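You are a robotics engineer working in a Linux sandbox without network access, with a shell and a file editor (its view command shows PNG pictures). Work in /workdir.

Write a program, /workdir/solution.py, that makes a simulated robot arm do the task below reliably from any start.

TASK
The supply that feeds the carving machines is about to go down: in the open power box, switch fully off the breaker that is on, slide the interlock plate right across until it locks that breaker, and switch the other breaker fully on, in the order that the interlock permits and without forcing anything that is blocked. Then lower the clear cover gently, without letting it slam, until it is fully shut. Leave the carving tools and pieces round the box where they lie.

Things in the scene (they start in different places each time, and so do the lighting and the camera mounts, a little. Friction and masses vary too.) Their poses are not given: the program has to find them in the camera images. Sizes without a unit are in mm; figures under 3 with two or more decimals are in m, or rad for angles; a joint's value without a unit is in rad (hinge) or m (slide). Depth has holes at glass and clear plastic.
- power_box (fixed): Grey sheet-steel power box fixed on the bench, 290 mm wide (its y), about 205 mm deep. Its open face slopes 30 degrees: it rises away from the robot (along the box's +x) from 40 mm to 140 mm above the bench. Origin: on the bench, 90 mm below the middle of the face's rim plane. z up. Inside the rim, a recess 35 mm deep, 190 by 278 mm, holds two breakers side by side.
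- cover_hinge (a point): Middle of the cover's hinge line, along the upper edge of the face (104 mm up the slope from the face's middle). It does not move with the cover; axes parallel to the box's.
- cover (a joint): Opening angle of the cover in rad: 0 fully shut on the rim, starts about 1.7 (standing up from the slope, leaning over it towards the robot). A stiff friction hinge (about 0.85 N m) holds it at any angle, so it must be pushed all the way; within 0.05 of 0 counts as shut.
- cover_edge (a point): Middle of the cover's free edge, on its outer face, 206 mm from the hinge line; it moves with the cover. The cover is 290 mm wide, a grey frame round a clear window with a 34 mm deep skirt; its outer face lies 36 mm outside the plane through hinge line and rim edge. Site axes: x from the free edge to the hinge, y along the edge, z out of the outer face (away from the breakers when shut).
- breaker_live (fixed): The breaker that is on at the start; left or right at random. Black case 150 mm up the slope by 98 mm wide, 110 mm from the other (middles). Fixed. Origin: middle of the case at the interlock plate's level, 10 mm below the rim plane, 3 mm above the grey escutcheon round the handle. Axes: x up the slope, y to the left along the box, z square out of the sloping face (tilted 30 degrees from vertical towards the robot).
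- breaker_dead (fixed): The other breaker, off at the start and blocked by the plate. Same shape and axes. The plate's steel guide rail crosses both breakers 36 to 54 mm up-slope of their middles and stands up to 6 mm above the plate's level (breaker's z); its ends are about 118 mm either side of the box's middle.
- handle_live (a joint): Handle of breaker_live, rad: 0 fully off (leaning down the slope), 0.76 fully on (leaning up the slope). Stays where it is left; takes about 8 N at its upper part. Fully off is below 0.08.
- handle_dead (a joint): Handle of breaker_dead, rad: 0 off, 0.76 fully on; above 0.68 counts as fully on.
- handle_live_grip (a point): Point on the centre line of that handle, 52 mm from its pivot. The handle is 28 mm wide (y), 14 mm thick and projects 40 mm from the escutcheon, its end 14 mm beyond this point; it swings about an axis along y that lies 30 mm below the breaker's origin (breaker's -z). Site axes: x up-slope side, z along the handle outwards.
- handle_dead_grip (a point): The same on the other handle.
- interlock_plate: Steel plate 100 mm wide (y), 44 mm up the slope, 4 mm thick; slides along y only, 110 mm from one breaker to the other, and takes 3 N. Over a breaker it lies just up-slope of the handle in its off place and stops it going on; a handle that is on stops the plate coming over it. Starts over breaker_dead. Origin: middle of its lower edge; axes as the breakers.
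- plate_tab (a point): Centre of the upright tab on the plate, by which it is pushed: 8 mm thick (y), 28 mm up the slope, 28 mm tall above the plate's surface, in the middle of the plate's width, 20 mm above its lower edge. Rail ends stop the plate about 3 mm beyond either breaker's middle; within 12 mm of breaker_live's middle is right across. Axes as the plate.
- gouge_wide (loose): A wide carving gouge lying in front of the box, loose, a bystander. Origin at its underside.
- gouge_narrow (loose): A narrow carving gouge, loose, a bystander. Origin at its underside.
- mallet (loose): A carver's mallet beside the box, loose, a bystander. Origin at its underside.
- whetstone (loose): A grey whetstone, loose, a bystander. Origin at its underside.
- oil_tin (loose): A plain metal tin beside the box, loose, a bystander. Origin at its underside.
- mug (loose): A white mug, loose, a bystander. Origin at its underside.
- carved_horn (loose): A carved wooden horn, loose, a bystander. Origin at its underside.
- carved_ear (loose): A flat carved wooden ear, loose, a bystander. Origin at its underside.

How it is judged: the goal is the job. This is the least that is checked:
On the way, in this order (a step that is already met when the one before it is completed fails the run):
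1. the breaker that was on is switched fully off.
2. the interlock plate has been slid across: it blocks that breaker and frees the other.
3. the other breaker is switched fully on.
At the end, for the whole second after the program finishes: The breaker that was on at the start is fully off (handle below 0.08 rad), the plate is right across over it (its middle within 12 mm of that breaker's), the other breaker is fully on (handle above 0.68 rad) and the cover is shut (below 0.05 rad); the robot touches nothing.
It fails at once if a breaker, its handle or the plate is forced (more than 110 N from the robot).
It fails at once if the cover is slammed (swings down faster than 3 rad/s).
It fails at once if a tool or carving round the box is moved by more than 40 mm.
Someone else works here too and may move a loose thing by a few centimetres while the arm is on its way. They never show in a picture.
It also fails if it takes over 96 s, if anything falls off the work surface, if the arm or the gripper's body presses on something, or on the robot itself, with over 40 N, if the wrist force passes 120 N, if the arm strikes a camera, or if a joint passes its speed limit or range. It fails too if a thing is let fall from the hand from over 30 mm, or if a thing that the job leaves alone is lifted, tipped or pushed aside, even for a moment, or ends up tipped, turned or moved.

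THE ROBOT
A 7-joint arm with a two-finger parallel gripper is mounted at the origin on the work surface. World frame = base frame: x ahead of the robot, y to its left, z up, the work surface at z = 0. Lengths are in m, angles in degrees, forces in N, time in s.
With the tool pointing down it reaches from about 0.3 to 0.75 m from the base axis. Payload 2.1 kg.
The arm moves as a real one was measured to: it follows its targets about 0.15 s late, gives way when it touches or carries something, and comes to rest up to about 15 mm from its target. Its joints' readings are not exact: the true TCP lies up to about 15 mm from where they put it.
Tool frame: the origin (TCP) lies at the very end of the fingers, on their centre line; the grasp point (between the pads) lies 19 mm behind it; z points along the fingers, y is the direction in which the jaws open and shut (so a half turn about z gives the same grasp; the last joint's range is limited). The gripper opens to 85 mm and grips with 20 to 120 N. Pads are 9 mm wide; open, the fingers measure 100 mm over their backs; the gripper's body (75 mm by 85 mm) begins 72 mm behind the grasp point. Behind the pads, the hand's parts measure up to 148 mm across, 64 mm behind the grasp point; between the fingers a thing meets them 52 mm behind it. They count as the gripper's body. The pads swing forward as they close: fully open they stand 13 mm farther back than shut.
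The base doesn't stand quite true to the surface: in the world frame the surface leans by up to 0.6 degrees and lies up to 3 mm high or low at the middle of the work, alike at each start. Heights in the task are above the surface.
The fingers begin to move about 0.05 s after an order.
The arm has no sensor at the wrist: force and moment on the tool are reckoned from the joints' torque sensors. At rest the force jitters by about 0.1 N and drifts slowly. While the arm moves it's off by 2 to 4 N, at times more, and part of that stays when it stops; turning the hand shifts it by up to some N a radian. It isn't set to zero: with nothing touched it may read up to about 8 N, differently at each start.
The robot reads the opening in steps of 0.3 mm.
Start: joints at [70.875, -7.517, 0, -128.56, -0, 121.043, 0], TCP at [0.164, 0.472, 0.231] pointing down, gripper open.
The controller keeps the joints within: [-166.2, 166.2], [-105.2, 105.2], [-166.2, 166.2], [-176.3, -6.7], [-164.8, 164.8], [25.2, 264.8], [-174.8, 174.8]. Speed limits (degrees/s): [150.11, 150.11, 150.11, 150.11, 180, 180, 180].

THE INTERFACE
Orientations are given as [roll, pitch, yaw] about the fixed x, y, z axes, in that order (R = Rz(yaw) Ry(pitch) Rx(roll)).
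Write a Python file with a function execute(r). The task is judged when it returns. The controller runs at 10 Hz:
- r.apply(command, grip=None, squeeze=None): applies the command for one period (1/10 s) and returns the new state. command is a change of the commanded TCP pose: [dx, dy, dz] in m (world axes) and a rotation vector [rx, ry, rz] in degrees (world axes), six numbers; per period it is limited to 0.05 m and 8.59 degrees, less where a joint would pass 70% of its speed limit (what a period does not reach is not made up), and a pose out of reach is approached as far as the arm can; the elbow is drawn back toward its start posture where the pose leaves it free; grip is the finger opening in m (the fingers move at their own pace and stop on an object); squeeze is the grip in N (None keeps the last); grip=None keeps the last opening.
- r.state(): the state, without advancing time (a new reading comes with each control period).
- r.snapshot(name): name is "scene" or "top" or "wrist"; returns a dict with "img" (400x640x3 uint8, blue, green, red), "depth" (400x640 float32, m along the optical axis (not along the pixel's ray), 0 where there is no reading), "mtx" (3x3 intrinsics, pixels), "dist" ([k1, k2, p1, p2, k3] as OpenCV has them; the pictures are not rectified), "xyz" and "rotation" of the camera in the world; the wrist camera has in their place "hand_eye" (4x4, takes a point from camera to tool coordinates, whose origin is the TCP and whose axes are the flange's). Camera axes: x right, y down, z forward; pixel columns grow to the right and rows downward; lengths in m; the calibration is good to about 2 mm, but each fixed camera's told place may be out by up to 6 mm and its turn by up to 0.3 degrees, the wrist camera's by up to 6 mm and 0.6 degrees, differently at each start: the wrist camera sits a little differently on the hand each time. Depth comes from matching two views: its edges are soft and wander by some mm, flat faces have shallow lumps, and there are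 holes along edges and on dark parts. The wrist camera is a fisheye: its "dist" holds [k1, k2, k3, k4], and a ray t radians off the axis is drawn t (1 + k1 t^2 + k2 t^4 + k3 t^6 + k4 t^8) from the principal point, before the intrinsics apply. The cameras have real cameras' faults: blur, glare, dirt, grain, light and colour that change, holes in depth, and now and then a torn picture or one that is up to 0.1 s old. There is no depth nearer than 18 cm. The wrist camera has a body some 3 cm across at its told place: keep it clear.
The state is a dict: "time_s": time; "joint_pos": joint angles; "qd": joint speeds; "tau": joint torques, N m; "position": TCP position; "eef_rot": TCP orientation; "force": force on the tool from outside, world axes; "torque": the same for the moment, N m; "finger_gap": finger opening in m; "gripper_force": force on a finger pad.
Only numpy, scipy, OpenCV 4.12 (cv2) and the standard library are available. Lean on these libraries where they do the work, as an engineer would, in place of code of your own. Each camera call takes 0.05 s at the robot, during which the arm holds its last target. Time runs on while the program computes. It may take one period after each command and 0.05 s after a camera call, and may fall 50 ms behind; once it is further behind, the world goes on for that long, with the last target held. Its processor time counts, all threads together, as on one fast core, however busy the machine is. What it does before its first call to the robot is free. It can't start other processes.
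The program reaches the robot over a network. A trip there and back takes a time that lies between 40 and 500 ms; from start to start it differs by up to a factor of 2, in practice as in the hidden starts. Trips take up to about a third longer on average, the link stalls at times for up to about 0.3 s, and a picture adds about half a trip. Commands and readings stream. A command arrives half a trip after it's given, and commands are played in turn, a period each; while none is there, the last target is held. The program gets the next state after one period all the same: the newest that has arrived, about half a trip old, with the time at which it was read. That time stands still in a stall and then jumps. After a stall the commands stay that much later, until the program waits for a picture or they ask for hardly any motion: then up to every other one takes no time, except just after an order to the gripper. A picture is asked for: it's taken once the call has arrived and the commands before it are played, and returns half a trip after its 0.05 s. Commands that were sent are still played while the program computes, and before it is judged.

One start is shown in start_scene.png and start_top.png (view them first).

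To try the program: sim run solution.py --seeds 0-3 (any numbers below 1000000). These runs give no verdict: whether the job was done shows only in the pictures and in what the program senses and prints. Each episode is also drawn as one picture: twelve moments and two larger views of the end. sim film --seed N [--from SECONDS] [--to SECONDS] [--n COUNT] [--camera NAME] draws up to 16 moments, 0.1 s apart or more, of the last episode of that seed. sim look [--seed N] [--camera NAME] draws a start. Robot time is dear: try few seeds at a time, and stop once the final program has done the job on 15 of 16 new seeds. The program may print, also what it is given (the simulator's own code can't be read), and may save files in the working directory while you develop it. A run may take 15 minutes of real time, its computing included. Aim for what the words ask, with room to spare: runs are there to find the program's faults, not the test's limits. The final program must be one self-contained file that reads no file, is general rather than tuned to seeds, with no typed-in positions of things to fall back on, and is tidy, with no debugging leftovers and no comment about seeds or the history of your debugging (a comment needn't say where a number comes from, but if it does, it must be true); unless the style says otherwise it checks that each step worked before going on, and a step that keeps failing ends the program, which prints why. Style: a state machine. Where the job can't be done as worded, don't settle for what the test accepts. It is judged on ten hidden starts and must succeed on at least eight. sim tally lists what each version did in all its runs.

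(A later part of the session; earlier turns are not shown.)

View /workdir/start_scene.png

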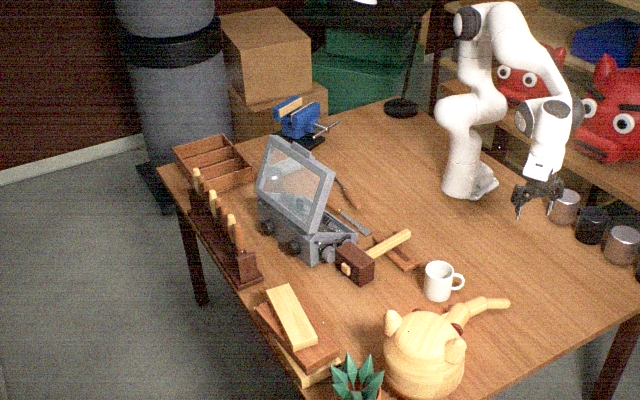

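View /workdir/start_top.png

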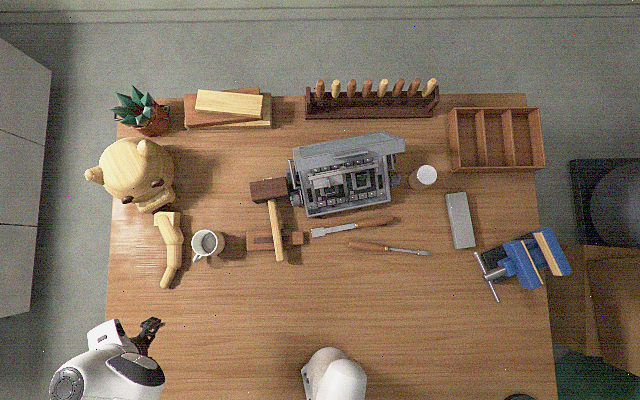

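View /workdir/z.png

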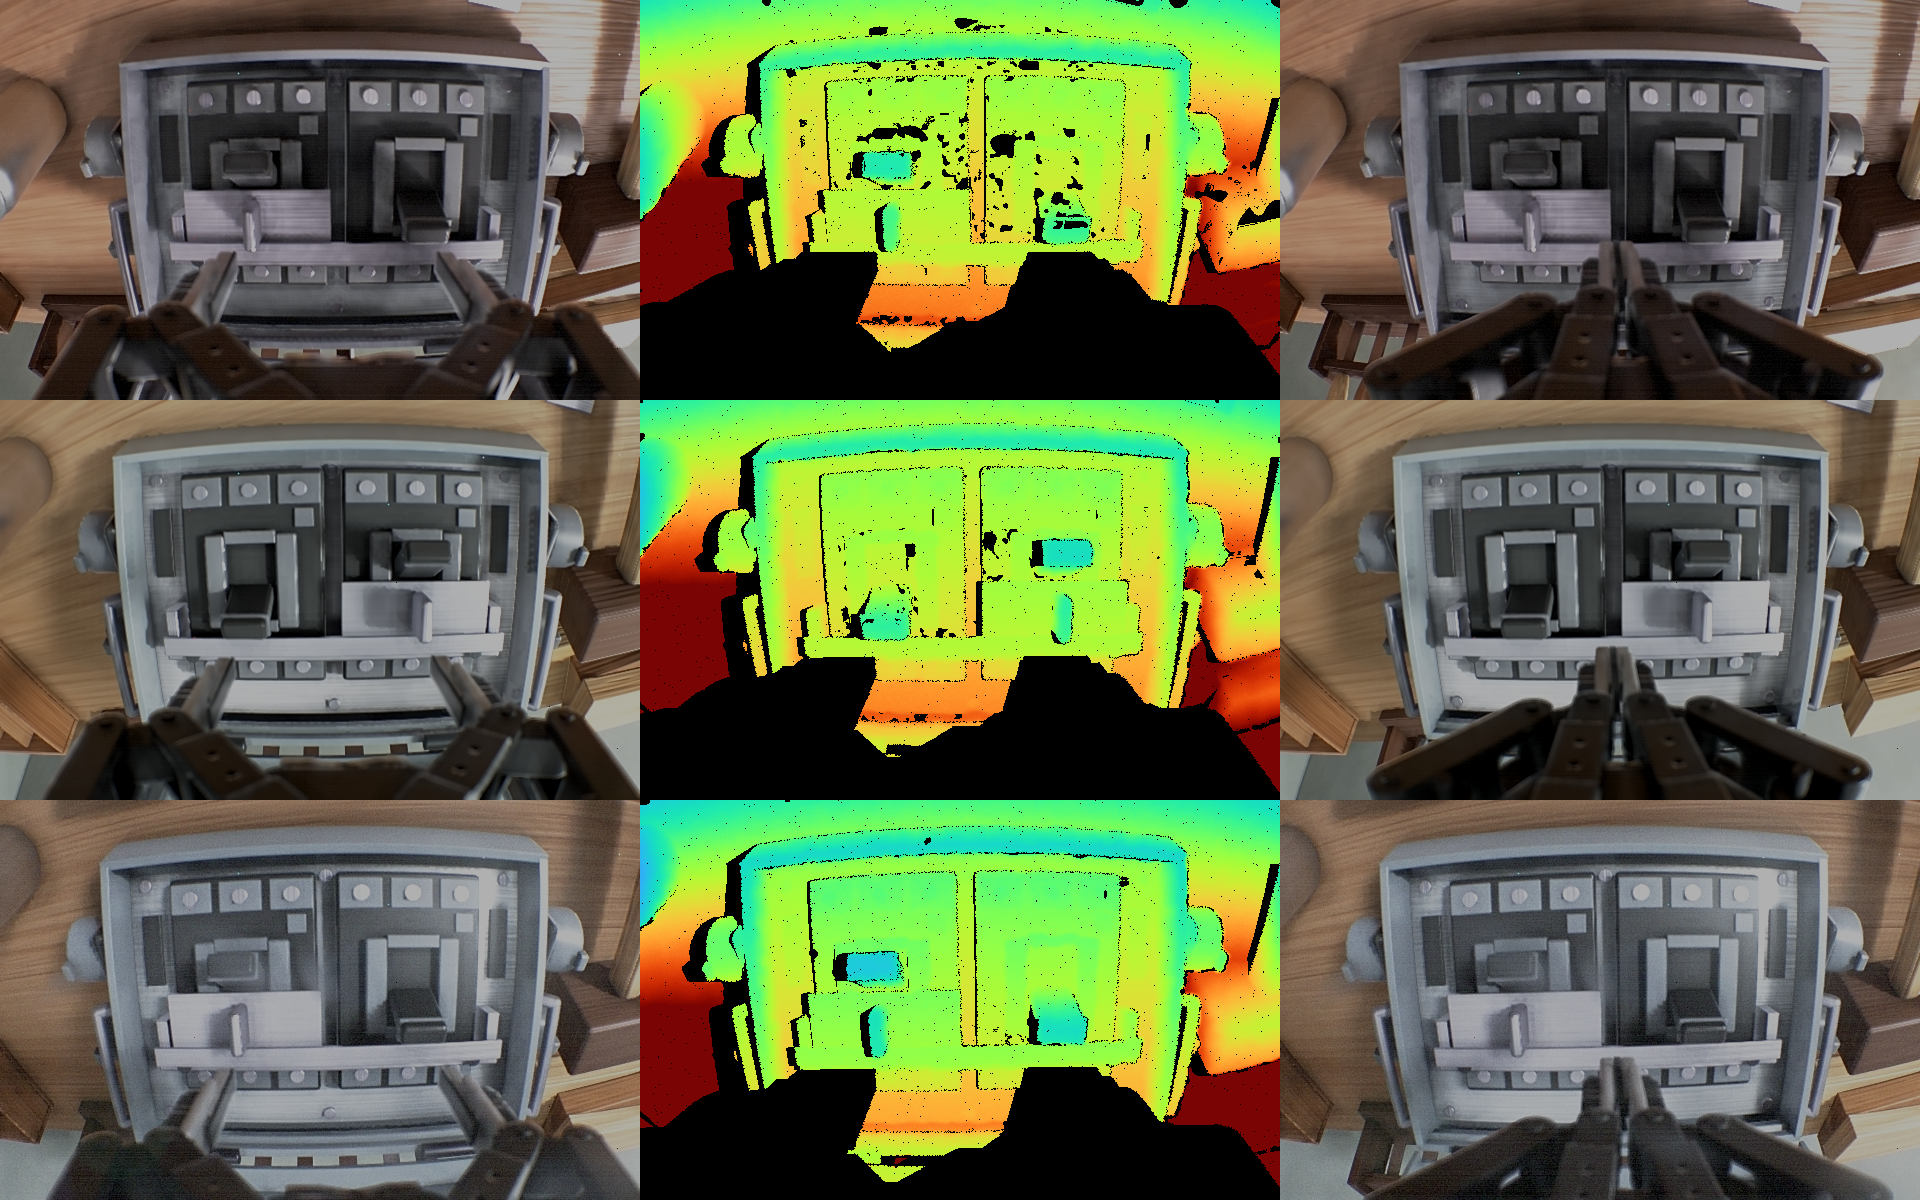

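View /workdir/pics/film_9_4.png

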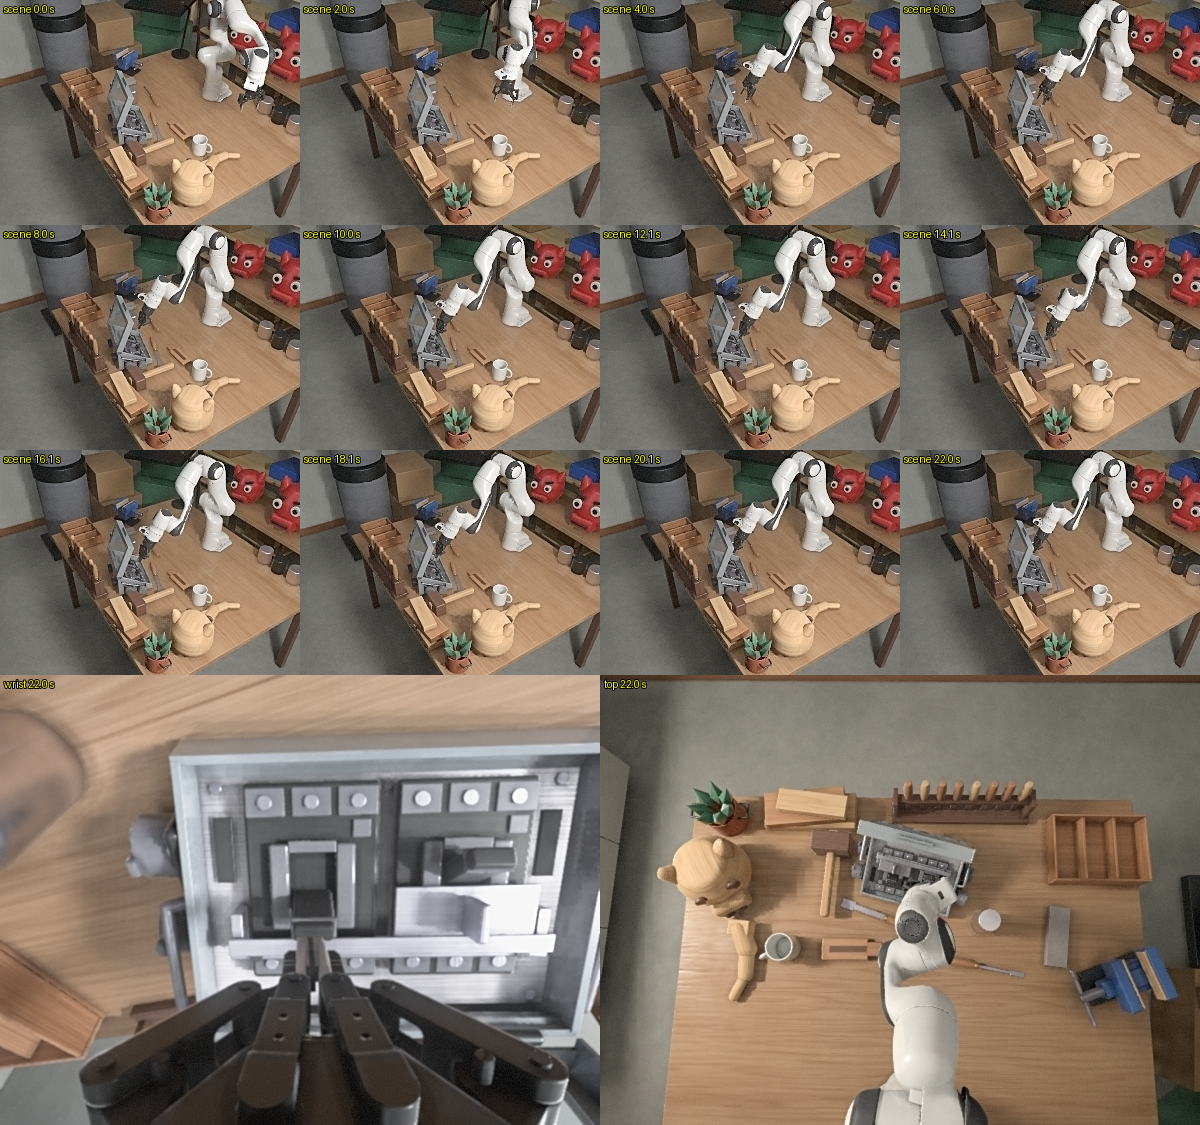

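```bash
cd /workdir; cat > lib.py <<'E'
import pickle,glob,cv2,numpy as np
from scipy.spatial.transform import Rotation as Ro
np.set_printoptions(precision=1,suppress=True,linewidth=160)
def rot(e): return Ro.from_euler('xyz',e,degrees=True)
def cloud(s,st=None):
    v,u=np.nonzero(s['depth']>0); px=np.c_[u,v].astype(np.float64)[:,None]
    if 'hand_eye' in s:
        n=cv2.fisheye.undistortPoints(px,s['mtx'],np.array(s['dist']))[:,0]
        P=np.c_[n,np.ones(len(n))]*s['depth'][v,u][:,None]; H=s['hand_eye']
        return rot(st['eef_rot']).apply(P@H[:3,:3].T+H[:3,3])+st['position'],s['img'][v,u]
    n=cv2.undistortPoints(px,s['mtx'],np.array(s['dist']))[:,0]
    return rot(s['rotation']).apply(np.c_[n,np.ones(len(n))]*s['depth'][v,u][:,None])+s['xyz'],s['img'][v,u]
def plot(a,b,col,ra,rb,sc,step=20):
    im=np.full((int((rb[1]-rb[0])*sc),int((ra[1]-ra[0])*sc),3),255,np.uint8)
    x=((a-ra[0])*sc).astype(int);y=((rb[1]-b)*sc).astype(int);k=(x>=0)&(y>=0)&(x<im.shape[1]-1)&(y<im.shape[0]-1)
    for i in(0,1):
        for j in(0,1): im[y[k]+i,x[k]+j]=col[k]
    for g in range(-1000,1000,step):
        X=int((g-ra[0])*sc);Y=int((rb[1]-g)*sc)
        if 0<=X<im.shape[1]: im[::4,X]=0;cv2.putText(im,str(g),(X,10),0,.33,(0,0,255))
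        if 0<=Y<im.shape[0]: im[Y,::4]=0;cv2.putText(im,str(g),(0,Y),0,.33,(0,0,255))
    return im
def cm(z,a,b): return cv2.applyColorMap(np.clip((z-a)/(b-a)*255,0,255).astype(np.uint8)[:,None],cv2.COLORMAP_TURBO)[:,0]
E
cat > v3.py <<'E'
from lib import *
rows=[]
for f in sorted(glob.glob('data/w_*')):
    d=pickle.load(open(f,'rb')); st=d['views'][-1][1]
    P,c=cloud(d['scene']); Q=rot(st['eef_rot']).inv().apply(P-st['position'])*1000
    k=abs(Q[:,1])<160
    a=plot(Q[k,0],-Q[k,2],c[k],(-150,200),(-60,340),1.5)
    P,c=cloud(d['top']); Q=(P-d['o'])@d['F']*1000; k=abs(Q[:,1])<140
    b=plot(Q[k,0],Q[k,2],c[k],(-150,200),(-100,300),1.5)
    P,c=cloud(*d['views'][1]); Q=(P-d['o'])@d['F']*1000; k=np.argsort(Q[:,2]);Q=Q[k]
    e=plot(-Q[:,1],Q[:,0],cm(Q[:,2],-50,30),(-170,170),(-130,110),2.5)
    rows.append(np.hstack([a,b,e]))
cv2.imwrite('z.png',np.vstack(rows))
E
python3 v3.py
```

View /workdir/z.png

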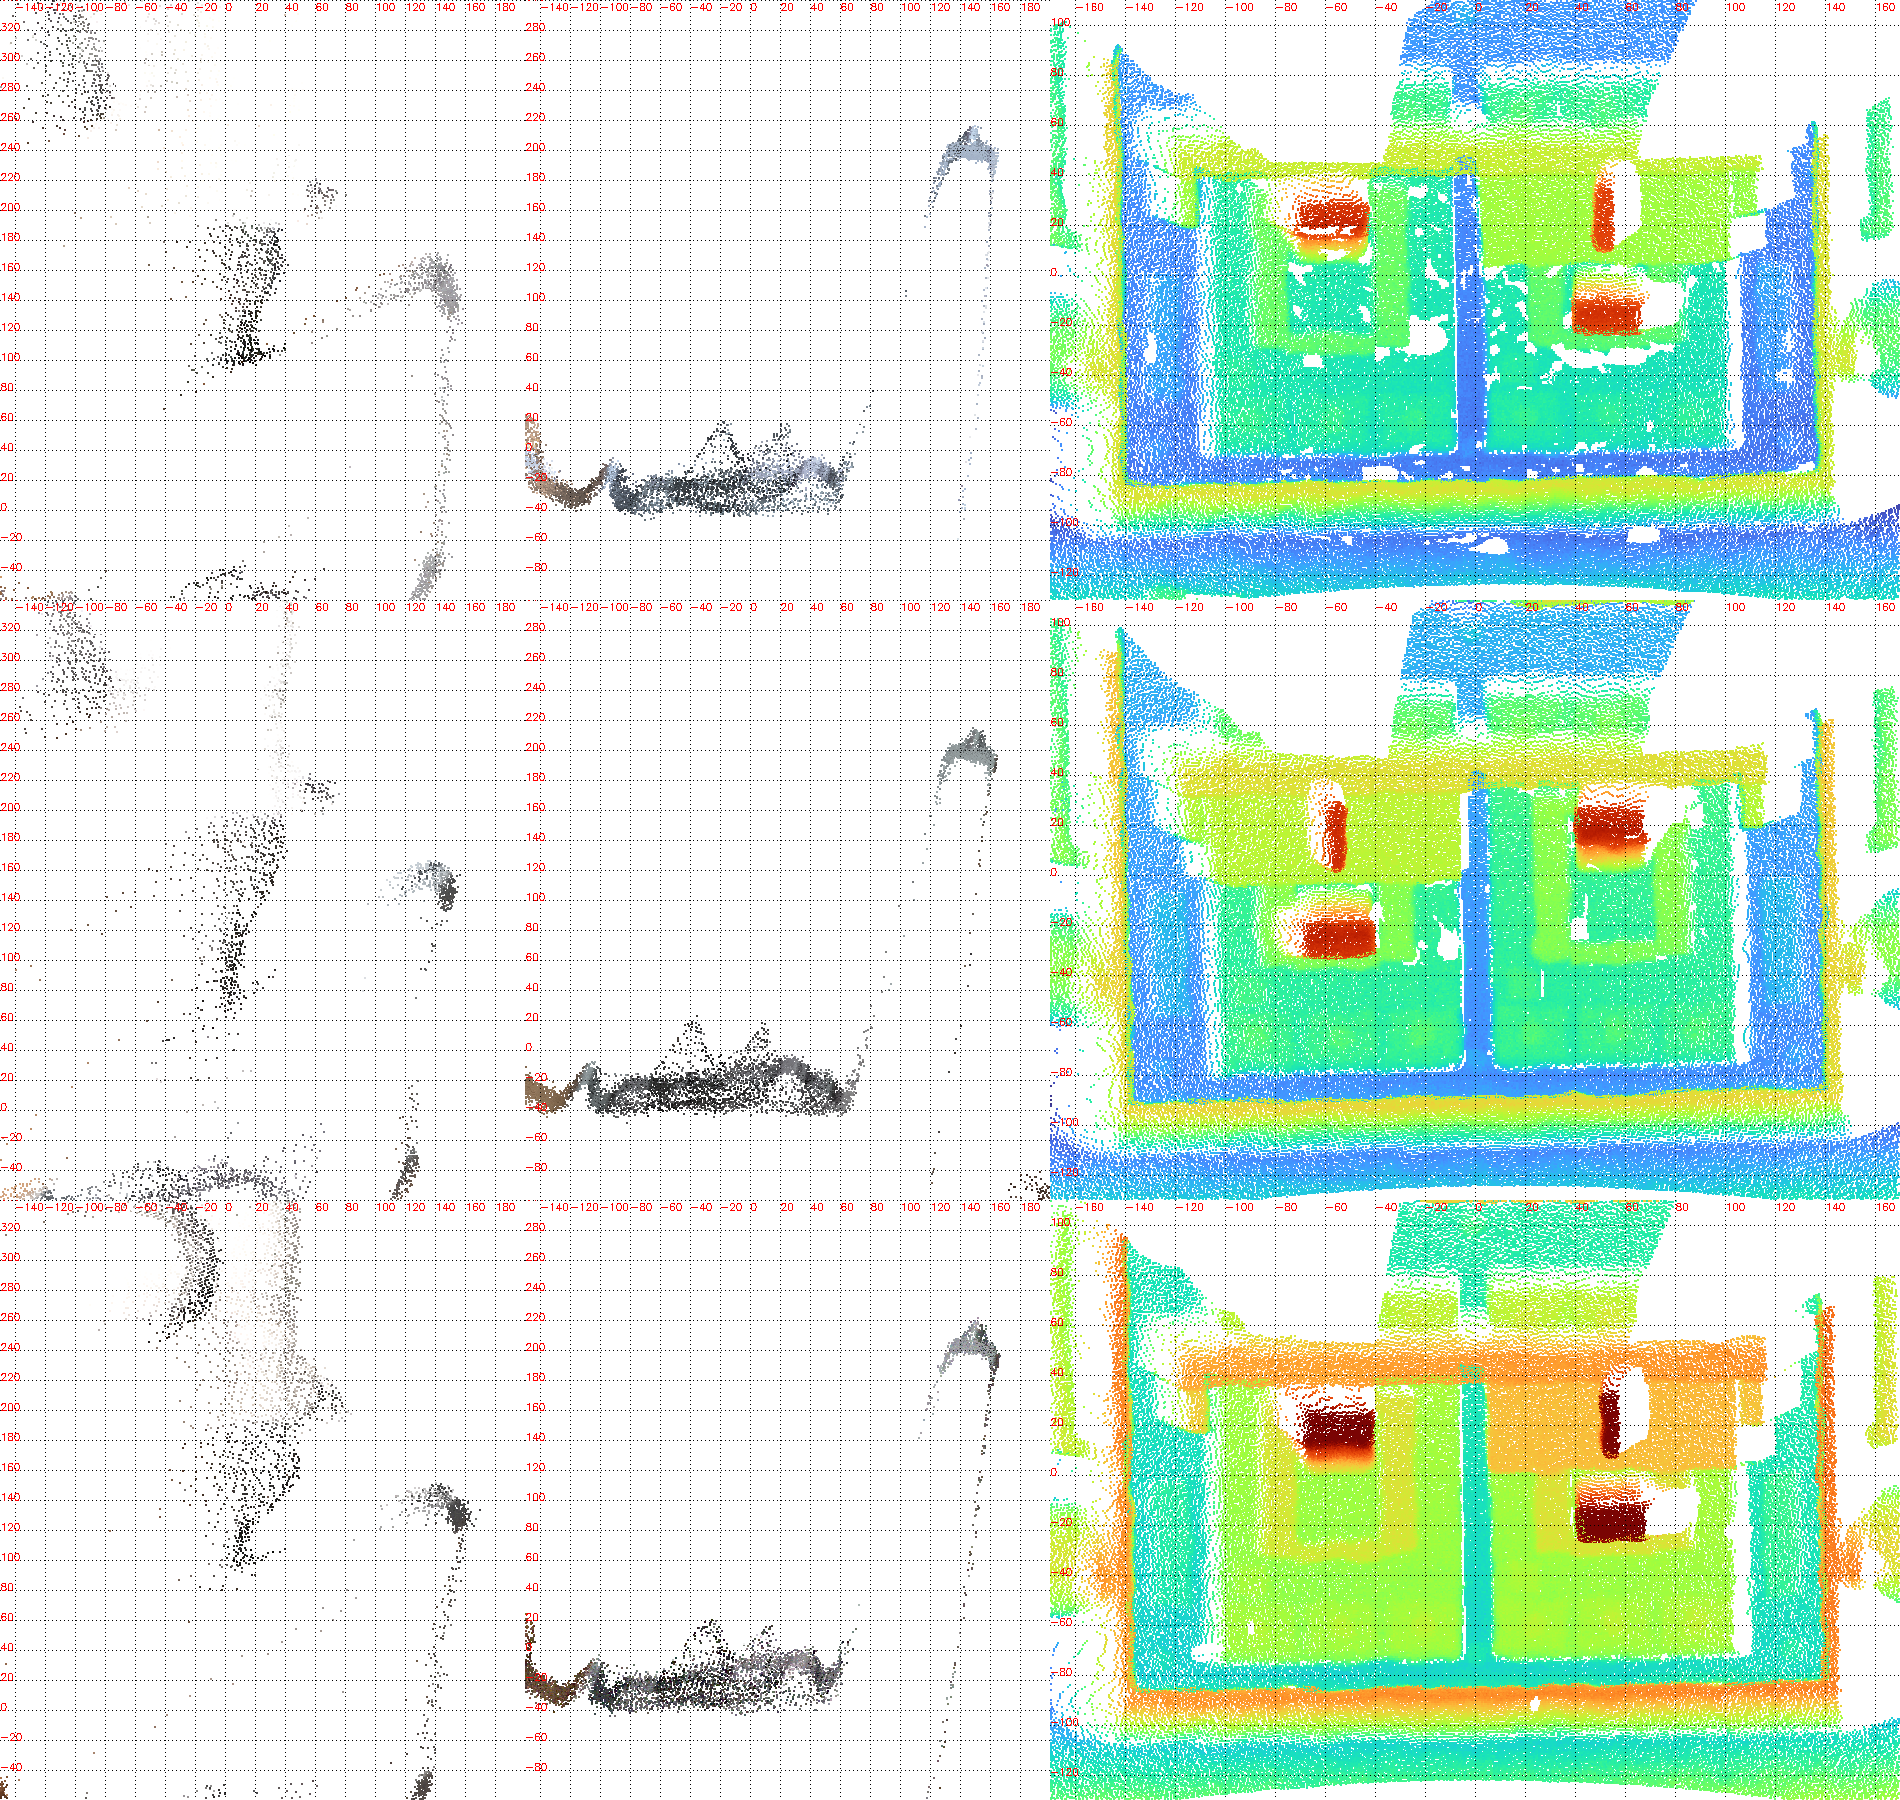

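```bash
cd /workdir; cat > v4.py <<'E'
from lib import *
from scipy.optimize import least_squares
import time
# breaker frame, mm: (lo,hi)
def B(u0,u1,y0,y1,n0,n1): return [u0,y0,n0],[u1,y1,n1]
def sdf(Q,M):
    M=np.array(M,float);c=M.mean(1);h=(M[:,1]-M[:,0])/2
    d=abs(Q[:,None]-c)-h
    return (np.linalg.norm(np.maximum(d,0),axis=2)+np.minimum(d.max(2),0)).min(1)
def model(side):
    M=[B(-90,110,-145,145,-60,-25),B(-75,75,6,104,-30,-9),B(-75,75,-104,-6,-30,-9),B(36,54,-118,118,0,6),B(-92,112,139,145,-60,10),B(-92,112,-145,-139,-60,10),B(-92,-86,-145,145,-60,10)]
    y=55*side
    M+=[B(0,44,y-50,y+50,-4,0),B(6,34,y-4,y+4,0,28)]
    return M
A=[];
for f,side in zip(sorted(glob.glob('data/w_*')),(-1,1,-1)):
    d=pickle.load(open(f,'rb'))
    for i,vw in enumerate(d['views']):
        P,c=cloud(*vw); Q=(P-d['o'])@d['F']*1000+[0,0,10]
        S=Q[(abs(Q[:,0])<85)&(abs(Q[:,1])<145)][::25]
        def T(x,Q): return Ro.from_rotvec(x[3:]/100).apply(Q)+x[:3]
        t=time.time();x=np.zeros(6)
        for sc in(5,1.5): x=least_squares(lambda x:sdf(T(x,S),model(side)),x,loss='cauchy',f_scale=sc,max_nfev=20,x_scale=1,diff_step=None).x
        print(i,x,len(S),np.mean(abs(sdf(T(x,S),model(side)))<2),time.time()-t)
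        q=T(x,Q); q[:,1]*=side; A.append(q)
Q=np.vstack(A)
ims=[]
for y0,y1 in((-65,-45),(52,58),(20,35),(115,130)):
    k=(Q[:,1]>y0)&(Q[:,1]<y1); q=Q[k][::4]; ims.append(plot(q[:,0],q[:,2],cm(q[:,2],-40,40),(-130,150),(-50,40),3,10))
I2=[]
for y0,y1 in((-60,-50),(-25,-15),(15,28),(40,50)):
    k=(Q[:,0]>y0)&(Q[:,0]<y1); q=Q[k][::4]; I2.append(plot(q[:,1],q[:,2],cm(q[:,2],-40,40),(-160,160),(-50,40),3,10))
cv2.imwrite('z.png',np.hstack([np.vstack(ims),np.vstack(I2)]))
ims=[]
for f in sorted(glob.glob('data/w_*')):
    d=pickle.load(open(f,'rb'))
    for i in(2,3,4,6):
        w=d['views'][i][0]; a=w['img'][215:295,270:390].copy(); a=cv2.resize(a,None,fx=4,fy=4,interpolation=cv2.INTER_CUBIC)
        m=cv2.resize((w['depth'][215:295,270:390]==0).astype(np.uint8),None,fx=4,fy=4,interpolation=0)
        cv2.drawContours(a,cv2.findContours(m,cv2.RETR_LIST,1)[0],-1,(0,255,0))
        m=cv2.resize(((w['depth'][215:295,270:390]<.2)&(w['depth'][215:295,270:390]>0)).astype(np.uint8),None,fx=4,fy=4,interpolation=0)
        cv2.drawContours(a,cv2.findContours(m,cv2.RETR_LIST,1)[0],-1,(0,0,255)); ims.append(a)
cv2.imwrite('z2.png',np.vstack([np.hstack(ims[i:i+4]) for i in(0,4,8)]))
E
python3 v4.py
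```

View /workdir/z.png

View /workdir/z2.png

```text
0 [-5.3 -2.2  1.4 -0.1  2.2 -1.4] 2451 0.744594043247654 0.135101318359375
1 [-4.1 -3.   1.4 -0.2  2.3 -1.5] 3250 0.7310769230769231 0.13321852684020996
2 [-4.1 -2.9  1.4 -0.3  2.2 -1.7] 3275 0.7264122137404581 0.14305543899536133
3 [-3.5 -3.2  1.7 -0.4  2.  -1.6] 4037 0.7384196185286104 0.13211703300476074
4 [-3.1 -4.1  1.4 -0.8  2.3 -1.1] 2178 0.7369146005509641 0.08114171028137207
5 [-3.6 -3.6  1.7 -0.6  2.1 -1.2] 3681 0.7318663406682967 0.1435079574584961
6 [-2.9 -3.1  1.4 -0.4  2.3 -1.4] 3794 0.7185028993147075 0.14001703262329102
0 [ 0.5 -0.2 -1.4 -0.1  2.6 -2.5] 2624 0.7320884146341463 0.20668911933898926
1 [ 5.1 -0.9 -1.3 -0.2  2.5 -2.7] 3416 0.7207259953161592 0.1609034538269043
2 [ 3.1 -0.8 -1.3 -0.2  2.6 -2.6] 3434 0.7268491555037857 0.2614278793334961
3 [ 4.4 -0.5 -1.3 -0.3  2.6 -2.3] 4174 0.7273598466698611 0.2616117000579834
4 [ 2.6 -2.6 -1.5 -0.7  2.1 -2.3] 2488 0.7242765273311897 0.13063311576843262
5 [ 4.5 -1.4 -1.3 -0.6  2.6 -2.4] 3857 0.7288047705470573 0.3542337417602539
6 [ 7.  -1.3 -1.2 -0.3  2.5 -2.4] 3970 0.715617128463476 0.24174857139587402
0 [ -2.4   0.9 -11.2   1.    2.5  -1.1] 2850 0.7266666666666667 0.14969182014465332
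1 [ -1.9  -0.  -10.9   1.    2.3  -1.2] 3739 0.7341535169831506 0.21038484573364258
2 [ -1.6  -0.  -10.9   1.    2.3  -1.6] 3757 0.722118711738089 0.18274712562561035
3 [ -1.6  -0.6 -10.8   0.8   2.3  -1.5] 4475 0.7293854748603352 0.19502472877502441
4 [  0.2  -3.5 -11.1   0.2   2.6  -1.9] 2696 0.7225519287833828 0.10464954376220703
5 [ -1.5  -1.6 -10.9   0.6   2.3  -1.4] 4194 0.7284215546018121 0.14350557327270508
6 [ -0.8   0.7 -10.6   1.2   2.4  -1.8] 4212 0.7188983855650523 0.15420842170715332
```

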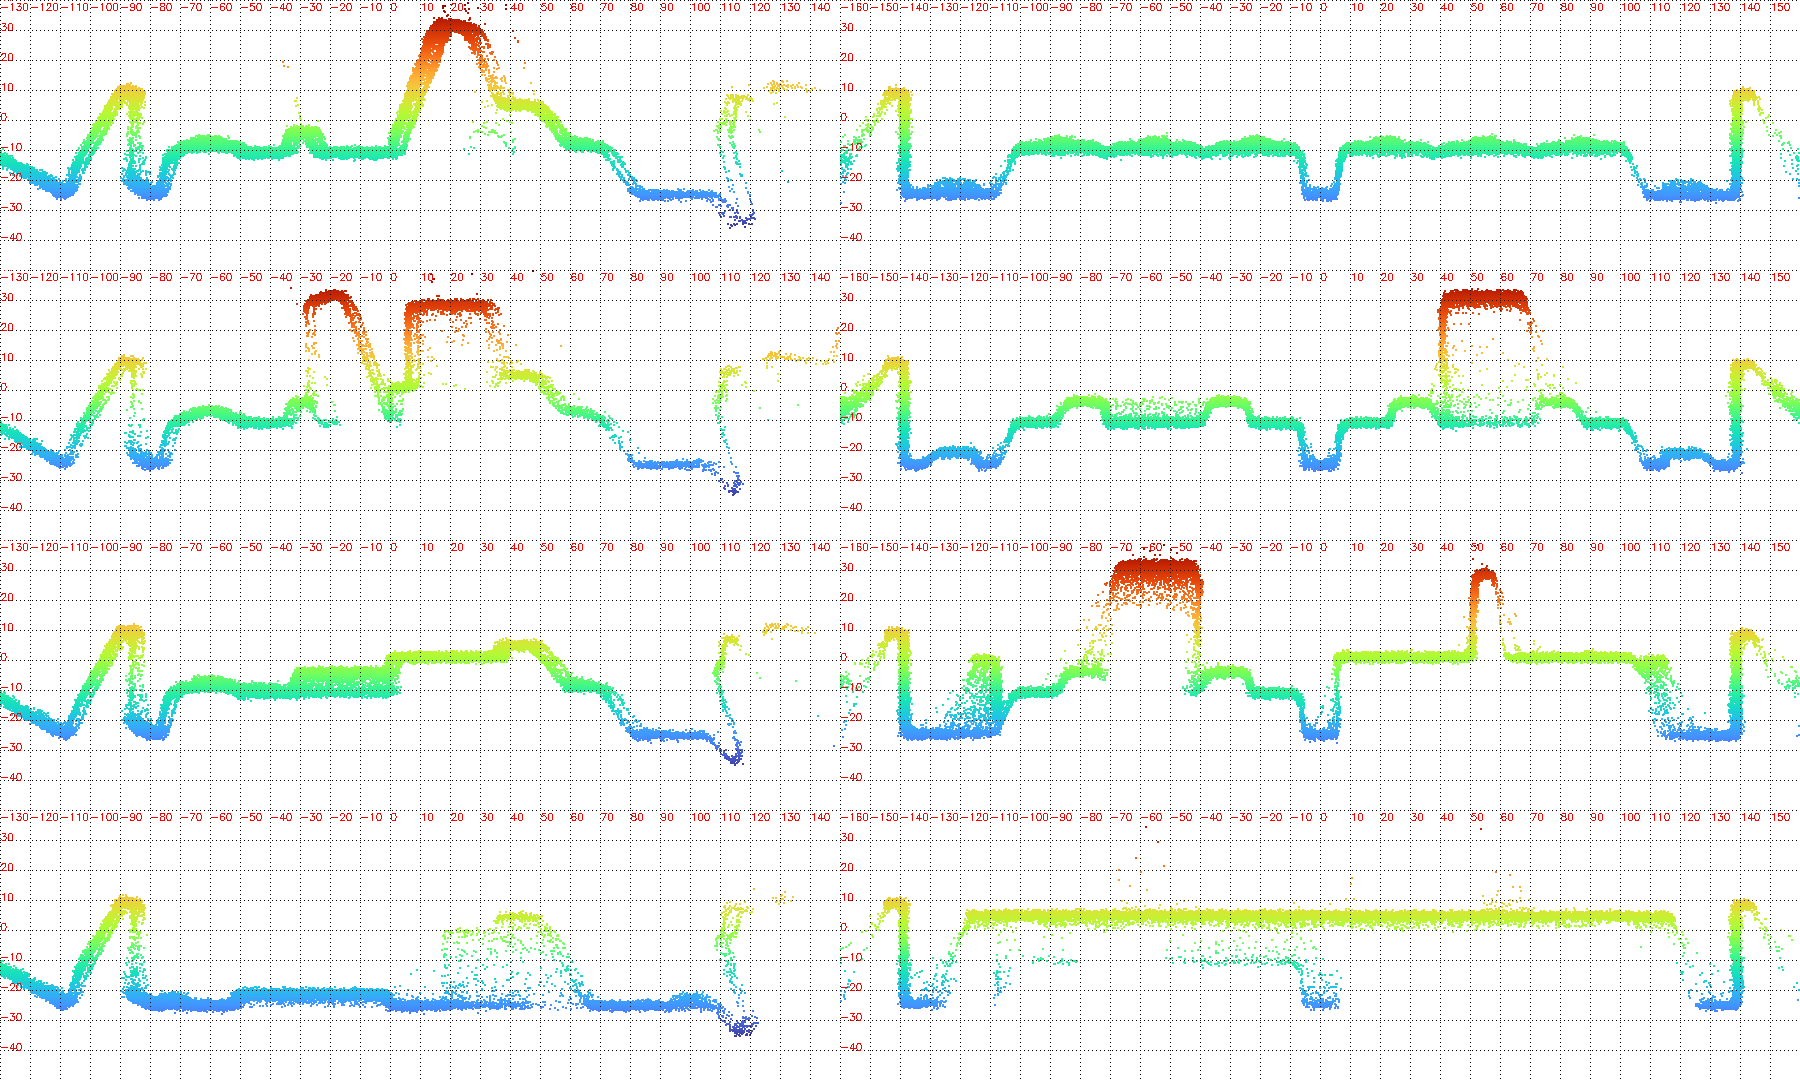

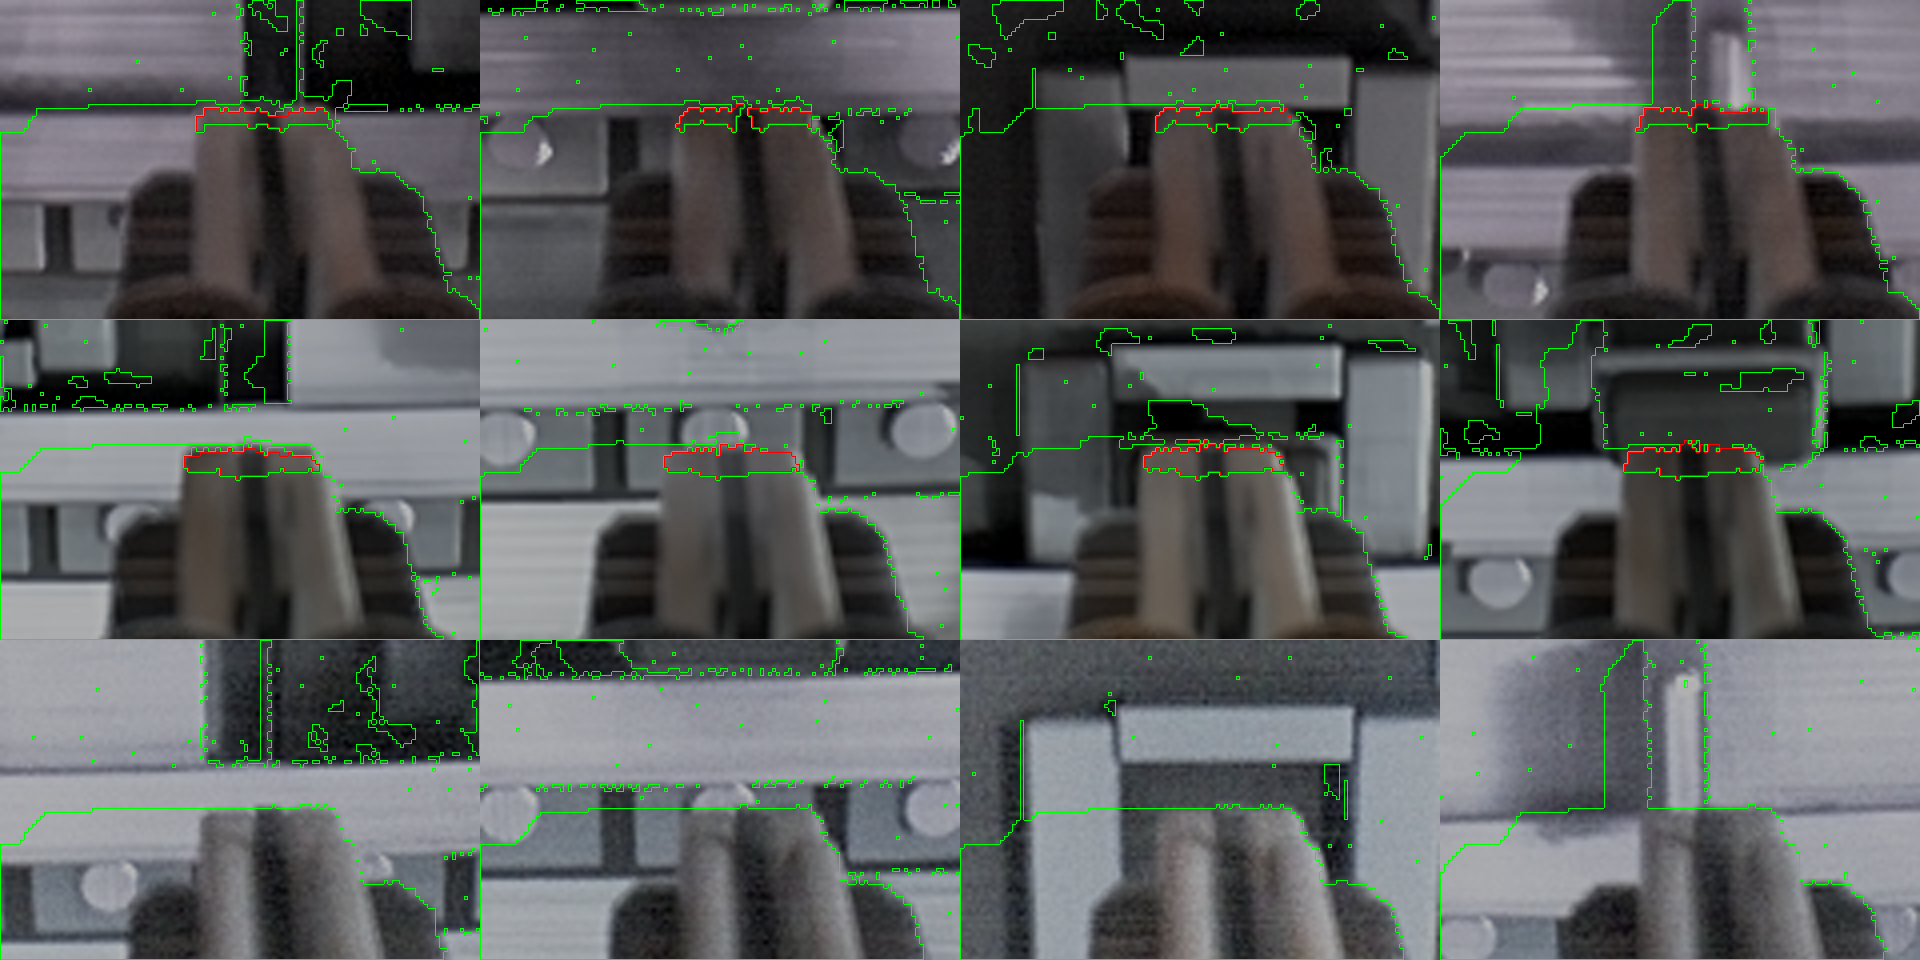

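```bash
cd /workdir; cat > v5.py <<'E'
from lib import *
for f in sorted(glob.glob('data/w_*')):
    d=pickle.load(open(f,'rb')); L=d['log']
    C=np.array([l[0] for l in L]);M=np.array([l[2]['position'] for l in L])
    print([ (k,round(np.linalg.norm(C[5-k+3:35-k]-M[8:35],axis=1).mean()*1000,1)) for k in range(7)])
    print(np.round(np.diff([l[2]['time_s'] for l in L])[:60],2).tolist())
for i in range(60,170):
    l=L[i];print(i,(l[0]-d['o'])@d['F']*1000,(l[2]['position']-d['o'])@d['F']*1000,l[2]['force']@d['F'],round(l[2]['finger_gap'],3))
for f in sorted(glob.glob('data/*')):
    d=pickle.load(open(f,'rb')); s=d['top']; s=s[0] if isinstance(s,list) else s
    P,c=cloud(s);k=(P[:,2]>.31)&(P[:,2]<.37)&(P[:,0]>.35)&(P[:,0]<.9)&(abs(P[:,1])<.35);print(np.median(P[k],0)*1000,k.sum())
E
python3 v5.py
```

```text
[(0, np.float64(52.7)), (1, np.float64(34.6)), (2, np.float64(16.6)), (3, np.float64(12.1)), (4, np.float64(25.1)), (5, np.float64(43.7)), (6, np.float64(62.9))]
[0.12, 0.1, 0.1, 0.1, 0.09, 0.11, 0.1, 0.1, 0.09, 0.11, 0.1, 0.1, 0.1, 0.1, 0.09, 0.11, 0.1, 0.0, 0.2, 0.09, 0.11, 0.1, 0.09, 0.11, 0.1, 0.1, 0.1, 0.1, 0.1, 0.1, 0.1, 0.02, 0.18, 0.1, 0.1, 0.1, 0.1, 0.1, 0.1, 0.1, 0.1, 0.1, 0.1, 0.1, 0.32, 0.1, 0.1, 0.1, 0.1, 0.1, 0.1, 0.1, 0.09, 0.11, 0.1, 0.1, 0.1, 0.1, 0.1, 0.1]
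[(0, np.float64(50.3)), (1, np.float64(30.3)), (2, np.float64(10.8)), (3, np.float64(14.9)), (4, np.float64(34.9)), (5, np.float64(56.2)), (6, np.float64(77.6))]
[0.08, 0.11, 0.11, 0.1, 0.1, 0.09, 0.11, 0.1, 0.1, 0.02, 0.18, 0.09, 0.1, 0.1, 0.11, 0.1, 0.09, 0.11, 0.08, 0.11, 0.1, 0.1, 0.09, 0.12, 0.1, 0.09, 0.11, 0.09, 0.1, 0.11, 0.09, 0.11, 0.1, 0.1, 0.1, 0.09, 0.02, 0.0, 0.27, 0.11, 0.1, 0.1, 0.09, 0.11, 0.44, 0.09, 0.11, 0.1, 0.08, 0.12, 0.1, 0.1, 0.09, 0.1, 0.1, 0.1, 0.11, 0.1, 0.1, 0.1]
[(0, np.float64(88.6)), (1, np.float64(67.9)), (2, np.float64(46.6)), (3, np.float64(25.1)), (4, np.float64(7.4)), (5, np.float64(21.3)), (6, np.float64(42.8))]
[0.1, 0.1, 0.09, 0.11, 0.1, 0.08, 0.0, 0.0, 0.32, 0.1, 0.1, 0.09, 0.11, 0.1, 0.08, 0.12, 0.09, 0.11, 0.1, 0.09, 0.08, 0.11, 0.12, 0.1, 0.1, 0.1, 0.1, 0.1, 0.08, 0.12, 0.1, 0.1, 0.1, 0.07, 0.13, 0.1, 0.1, 0.1, 0.09, 0.11, 0.1, 0.1, 0.1, 0.1, 0.42, 0.1, 0.09, 0.11, 0.1, 0.09, 0.11, 0.1, 0.1, 0.1, 0.1, 0.08, 0.12, 0.1, 0.1, 0.1]
60 [20. -0. 80.] [12.8  0.5 81.5] [ 0.8 -0.8  0.9] 0.085
61 [20. -0. 80.] [12.8  0.5 81.5] [ 1.  -0.5  0.9] 0.085
62 [20. -0. 80.] [12.7  0.5 81.5] [ 1.  -0.5  0.8] 0.085
63 [20. -0. 80.] [12.8  0.5 81.5] [ 1.  -0.5  0.8] 0.085
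64 [20. -0. 80.] [12.7  0.5 81.5] [ 0.9 -0.5  0.9] 0.085
65 [20. -0. 80.] [12.7  0.5 81.5] [ 1.  -0.5  1.1] 0.085
66 [20. -0. 80.] [12.7  0.5 81.5] [ 1.1 -0.6  0.8] 0.073
67 [20. -0. 80.] [12.8  0.5 81.5] [ 1.1 -0.7  0.8] 0.059
68 [20. -0. 80.] [12.7  0.5 81.5] [ 1.3 -0.7  0.9] 0.043
69 [20. -0. 80.] [12.7  0.5 81.5] [ 1.2 -0.6  1. ] 0.028
70 [20. -0. 80.] [12.7  0.5 81.5] [ 1.3 -0.7  1. ] 0.013
71 [20. -0. 80.] [12.7  0.5 81.5] [ 1.3 -0.6  0.9] 0.0
72 [20. -0. 80.] [12.7  0.5 81.5] [ 1.2 -0.6  1.1] 0.0
73 [20. -0. 80.] [12.7  0.5 81.5] [ 1.2 -0.7  1.1] 0.0
74 [20. -0. 80.] [12.7  0.5 81.5] [ 1.2 -0.7  1.1] 0.0
75 [20. -0. 80.] [12.7  0.5 81.5] [ 1.2 -0.6  1.1] 0.0
76 [20. -0. 80.] [12.7  0.5 81.5] [ 1.2 -0.6  1. ] 0.0
77 [20. -0. 80.] [12.7  0.5 81.5] [ 1.2 -0.5  1.1] 0.0
78 [20. -0. 80.] [12.7  0.5 81.5] [ 1.2 -0.6  1.1] 0.0
79 [20. -0. 80.] [12.7  0.5 81.5] [ 1.2 -0.5  1.1] 0.0
80 [20.6  1.5 79.3] [12.7  0.5 81.5] [ 1.3 -0.4  1.1] 0.0
81 [22.1  5.7 77.4] [12.8  0.7 81.5] [ 1.5 -0.7  0.8] 0.0
82 [24.3 11.9 74.6] [13.2  2.1 81.6] [ 0.6 -1.6  0.9] 0.0
83 [27.  19.4 71.2] [14.3  5.7 81.3] [ 2.2 -2.6  1. ] 0.0
84 [30.  27.5 67.5] [16.1 10.7 79.9] [ 1.5 -2.5  0.5] 0.0
85 [33.  35.6 63.8] [18.8 18.  76.8] [ 1.3 -1.6  1.3] 0.0
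86 [35.7 43.1 60.4] [21.4 25.4 73.3] [ 3.  -1.   0.9] 0.0
87 [37.9 49.3 57.6] [24.6 34.9 68.9] [ 1.2 -0.7  2.1] 0.0
88 [39.4 53.5 55.7] [27.6 43.4 65.1] [ 1.3 -1.1  0.9] 0.0
89 [40. 55. 55.] [30.3 50.4 61.7] [1.1 0.  1.3] 0.0
90 [40. 55. 55.] [32.3 54.7 59.1] [1.1 0.9 0.7] 0.0
91 [40. 55. 55.] [33.6 56.  57.5] [1.5 1.7 1.3] 0.0
92 [40. 55. 55.] [34.2 55.4 57. ] [1.6 0.4 2.1] 0.0
93 [40. 55. 55.] [34.4 54.6 57. ] [ 2.1 -0.1  1.4] 0.0
94 [40. 55. 55.] [34.5 54.5 57. ] [ 1.6 -0.1  1.6] 0.0
95 [40. 55. 55.] [34.4 54.7 57. ] [1.7 0.  1.7] 0.0
96 [40. 55. 55.] [34.4 54.7 57. ] [1.8 0.1 1.8] 0.0
97 [40. 55. 55.] [34.4 54.8 57. ] [ 1.6 -0.1  1.9] 0.0
98 [40. 55. 55.] [34.5 54.7 57. ] [ 1.4 -0.1  2.1] 0.0
99 [40. 55. 55.] [34.5 54.7 57. ] [ 1.5 -0.1  2.1] 0.0
100 [39.4 55.  55. ] [34.5 54.7 57. ] [ 1.5 -0.2  2. ] 0.0
101 [37.8 55.  55. ] [34.5 54.7 57. ] [ 1.4 -0.2  2. ] 0.0
102 [35.1 55.  55. ] [34.5 54.7 57. ] [ 1.5 -0.3  2.2] 0.0
103 [31.7 55.  55. ] [34.3 54.7 56.9] [ 2.  -0.2  1.9] 0.0
104 [27.5 55.  55. ] [32.5 54.6 56.3] [ 1.9 -0.5  1. ] 0.0
105 [22.7 55.  55. ] [29.  54.3 55.2] [ 2.7 -0.8  2. ] 0.0
106 [17.5 55.  55. ] [24.4 53.9 53.9] [ 1.9 -1.1  1.6] 0.0
107 [11.8 55.  55. ] [19.5 53.8 52.5] [ 1.8 -0.6  1.3] 0.0
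108 [ 6. 55. 55.] [14.5 53.7 51.1] [1.6 0.3 1.5] 0.0
109 [-0. 55. 55.] [ 9.1 53.6 49.8] [ 0.9 -1.8  1. ] 0.0
110 [-6. 55. 55.] [ 4.  53.6 48.6] [ 1.1 -1.1  0.9] 0.0
111 [-11.8  55.   55. ] [ 3.1 53.6 48.4] [ 1.7 -1.4  1.5] 0.0
112 [-17.5  55.   55. ] [-7.3 53.5 46.8] [ 1.5 -1.   1.4] 0.0
113 [-22.7  55.   55. ] [-9.1 53.5 47.3] [ 3.3 -1.3  1.7] 0.0
114 [-27.5  55.   55. ] [-11.2  53.3  47.8] [ 3.3 -1.7  0.9] 0.0
115 [-31.7  55.   55. ] [-16.4  53.1  47.8] [ 2.3 -0.7  0. ] 0.0
116 [-35.1  55.   55. ] [-22.6  53.   47.4] [ 1.3 -0.6  0.4] 0.0
117 [-37.8  55.   55. ] [-28.   52.7  47.3] [ 2.  -0.1  1.2] 0.0
118 [-39.4  55.   55. ] [-32.4  52.6  47.4] [ 1.6 -0.2  0.5] 0.0
119 [-40.  55.  55.] [-35.9  52.5  47.7] [ 1.1 -1.2  0.4] 0.0
120 [-40.  55.  55.] [-38.6  52.4  47.9] [ 2.3 -0.6  0.2] 0.0
121 [-40.  55.  55.] [-40.8  52.3  48.1] [ 2.  -1.3 -0. ] 0.0
122 [-40.  55.  55.] [-41.7  52.3  48.2] [ 1.9 -1.3  0.1] 0.0
123 [-40.  55.  55.] [-41.8  52.3  48.3] [ 2.  -1.3 -0. ] 0.0
124 [-40.  55.  55.] [-41.8  52.4  48.4] [ 2.  -1.7  0.2] 0.0
125 [-40.  55.  55.] [-41.8  52.4  48.4] [ 2.2 -1.8  0.2] 0.0
126 [-40.  55.  55.] [-41.8  52.5  48.4] [ 2.1 -1.7  0.4] 0.0
127 [-40.  55.  55.] [-41.8  52.5  48.4] [ 2.1 -1.9  0.2] 0.0
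128 [-40.  55.  55.] [-41.9  52.5  48.4] [ 2.2 -1.9  0.1] 0.0
129 [-40.  55.  55.] [-41.9  52.6  48.4] [ 2.1 -1.8  0.2] 0.0
130 [-38.4  55.   55. ] [-42.   52.7  48.5] [ 2.1 -1.6  0.2] 0.0
131 [-34.  55.  55.] [-41.9  52.7  48.5] [ 2.1 -1.5  0.3] 0.0
132 [-27.5  55.   55. ] [-41.9  52.7  48.5] [ 2.  -1.4  0.3] 0.0
133 [-19.6  55.   55. ] [-41.9  52.7  48.5] [ 2.  -1.4  0.3] 0.0
134 [-11.  55.  55.] [-38.3  54.3  50.4] [ 2.2 -0.5  2.1] 0.0
135 [-2.4 55.  55. ] [-37.8  54.6  50.5] [ 1.4 -0.6  1.4] 0.0
136 [ 5.5 55.  55. ] [-33.2  54.9  51.1] [ 0.8 -0.8  0.6] 0.0
137 [12. 55. 55.] [-23.7  55.9  52.6] [ 1.4 -1.2  1.4] 0.0
138 [16.4 55.  55. ] [-13.4  56.6  54.3] [ 1.2 -0.8  0.5] 0.0
139 [18. 55. 55.] [-4.6 56.5 55.7] [2.5 0.3 1.1] 0.0
140 [18. 55. 55.] [ 3.2 56.3 57.1] [ 1.1 -0.7  1. ] 0.0
141 [18. 55. 55.] [ 9.6 56.2 58.4] [ 0.9 -1.1  0.9] 0.0
142 [18. 55. 55.] [13.6 56.1 59.1] [ 1.5 -0.2  2.1] 0.0
143 [18. 55. 55.] [16.2 56.1 58.9] [1.8 1.  0.1] 0.0
144 [18. 55. 55.] [16.2 56.2 58.1] [ 2.4  0.3 -0.1] 0.0
145 [18. 55. 55.] [15.6 56.1 57.5] [ 1.7 -0.4 -0.3] 0.0
146 [18. 55. 55.] [15.4 56.1 57.3] [ 1.8 -0.5  0. ] 0.0
147 [18. 55. 55.] [15.6 56.1 57.4] [ 1.9 -0.6  0.3] 0.0
148 [18. 55. 55.] [15.6 56.1 57.4] [ 1.8 -0.6  0.2] 0.0
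149 [18. 55. 55.] [15.6 56.1 57.4] [ 1.8 -0.6  0.4] 0.0
150 [18.  54.6 55. ] [15.7 56.  57.4] [ 1.9 -0.8  0.2] 0.0
151 [18.  53.6 55. ] [15.7 55.9 57.4] [ 2.  -0.8  0. ] 0.0
152 [18.  51.9 55. ] [15.7 55.8 57.4] [ 2.  -0.9 -0.1] 0.0
153 [18.  49.7 55. ] [15.8 55.8 57.4] [ 2.1 -0.7 -0.1] 0.0
154 [18.  46.9 55. ] [16.2 53.7 57.3] [ 1.3 -0.4  0.5] 0.0
155 [18.  43.6 55. ] [16.3 52.7 57.2] [1.  0.2 0.2] 0.0
156 [18.  39.8 55. ] [16.5 51.9 57.2] [1.3 0.6 0.6] 0.0
157 [18.  35.7 55. ] [16.9 49.4 57.1] [ 1.5 -0.1  0.4] 0.0
158 [18.  31.2 55. ] [17.4 45.7 56.9] [0.5 0.3 0.4] 0.0
159 [18.  26.5 55. ] [17.9 42.1 56.7] [ 1.3 -0.4  0.8] 0.0
160 [18.  21.5 55. ] [18.5 37.7 56.4] [ 1.7 -0.7 -0.3] 0.0
161 [18.  16.3 55. ] [18.6 33.3 56.1] [1.7 0.1 1.2] 0.0
162 [18.  10.9 55. ] [18.4 28.5 55.7] [ 0.9 -0.9  0.7] 0.0
163 [18.   5.5 55. ] [18.1 23.5 55.3] [ 1.4 -0.5  1.6] 0.0
164 [18.  0. 55.] [17.9 18.2 54.9] [2.1 0.3 1.9] 0.0
165 [18.  -5.5 55. ] [17.7 12.9 54.6] [ 1.7 -1.1  1.9] 0.0
166 [ 18.  -10.9  55. ] [17.5  8.3 54.4] [2.2 0.1 1. ] 0.0
167 [ 18.  -16.3  55. ] [17.4  2.  54.1] [ 2.2 -0.2  1.4] 0.0
168 [ 18.  -21.5  55. ] [17.2 -3.1 54. ] [ 0.7 -0.2  1.3] 0.0
169 [ 18.  -26.5  55. ] [17.1 -9.  53.8] [ 1.8 -0.9  0.4] 0.0
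[668.4 -50.7 341.1] 1400
[658.3  90.7 344.7] 1384
[639.1 -44.8 345.5] 1447
[666.9 -61.9 338.6] 1546
[681.2  -5.4 335. ] 1348
[662.9  72.2 336.7] 1465
[662.9  72.2 336.7] 1465
[681.2  -5.4 335. ] 1348
[656.9 -36.6 339.5] 1481
```

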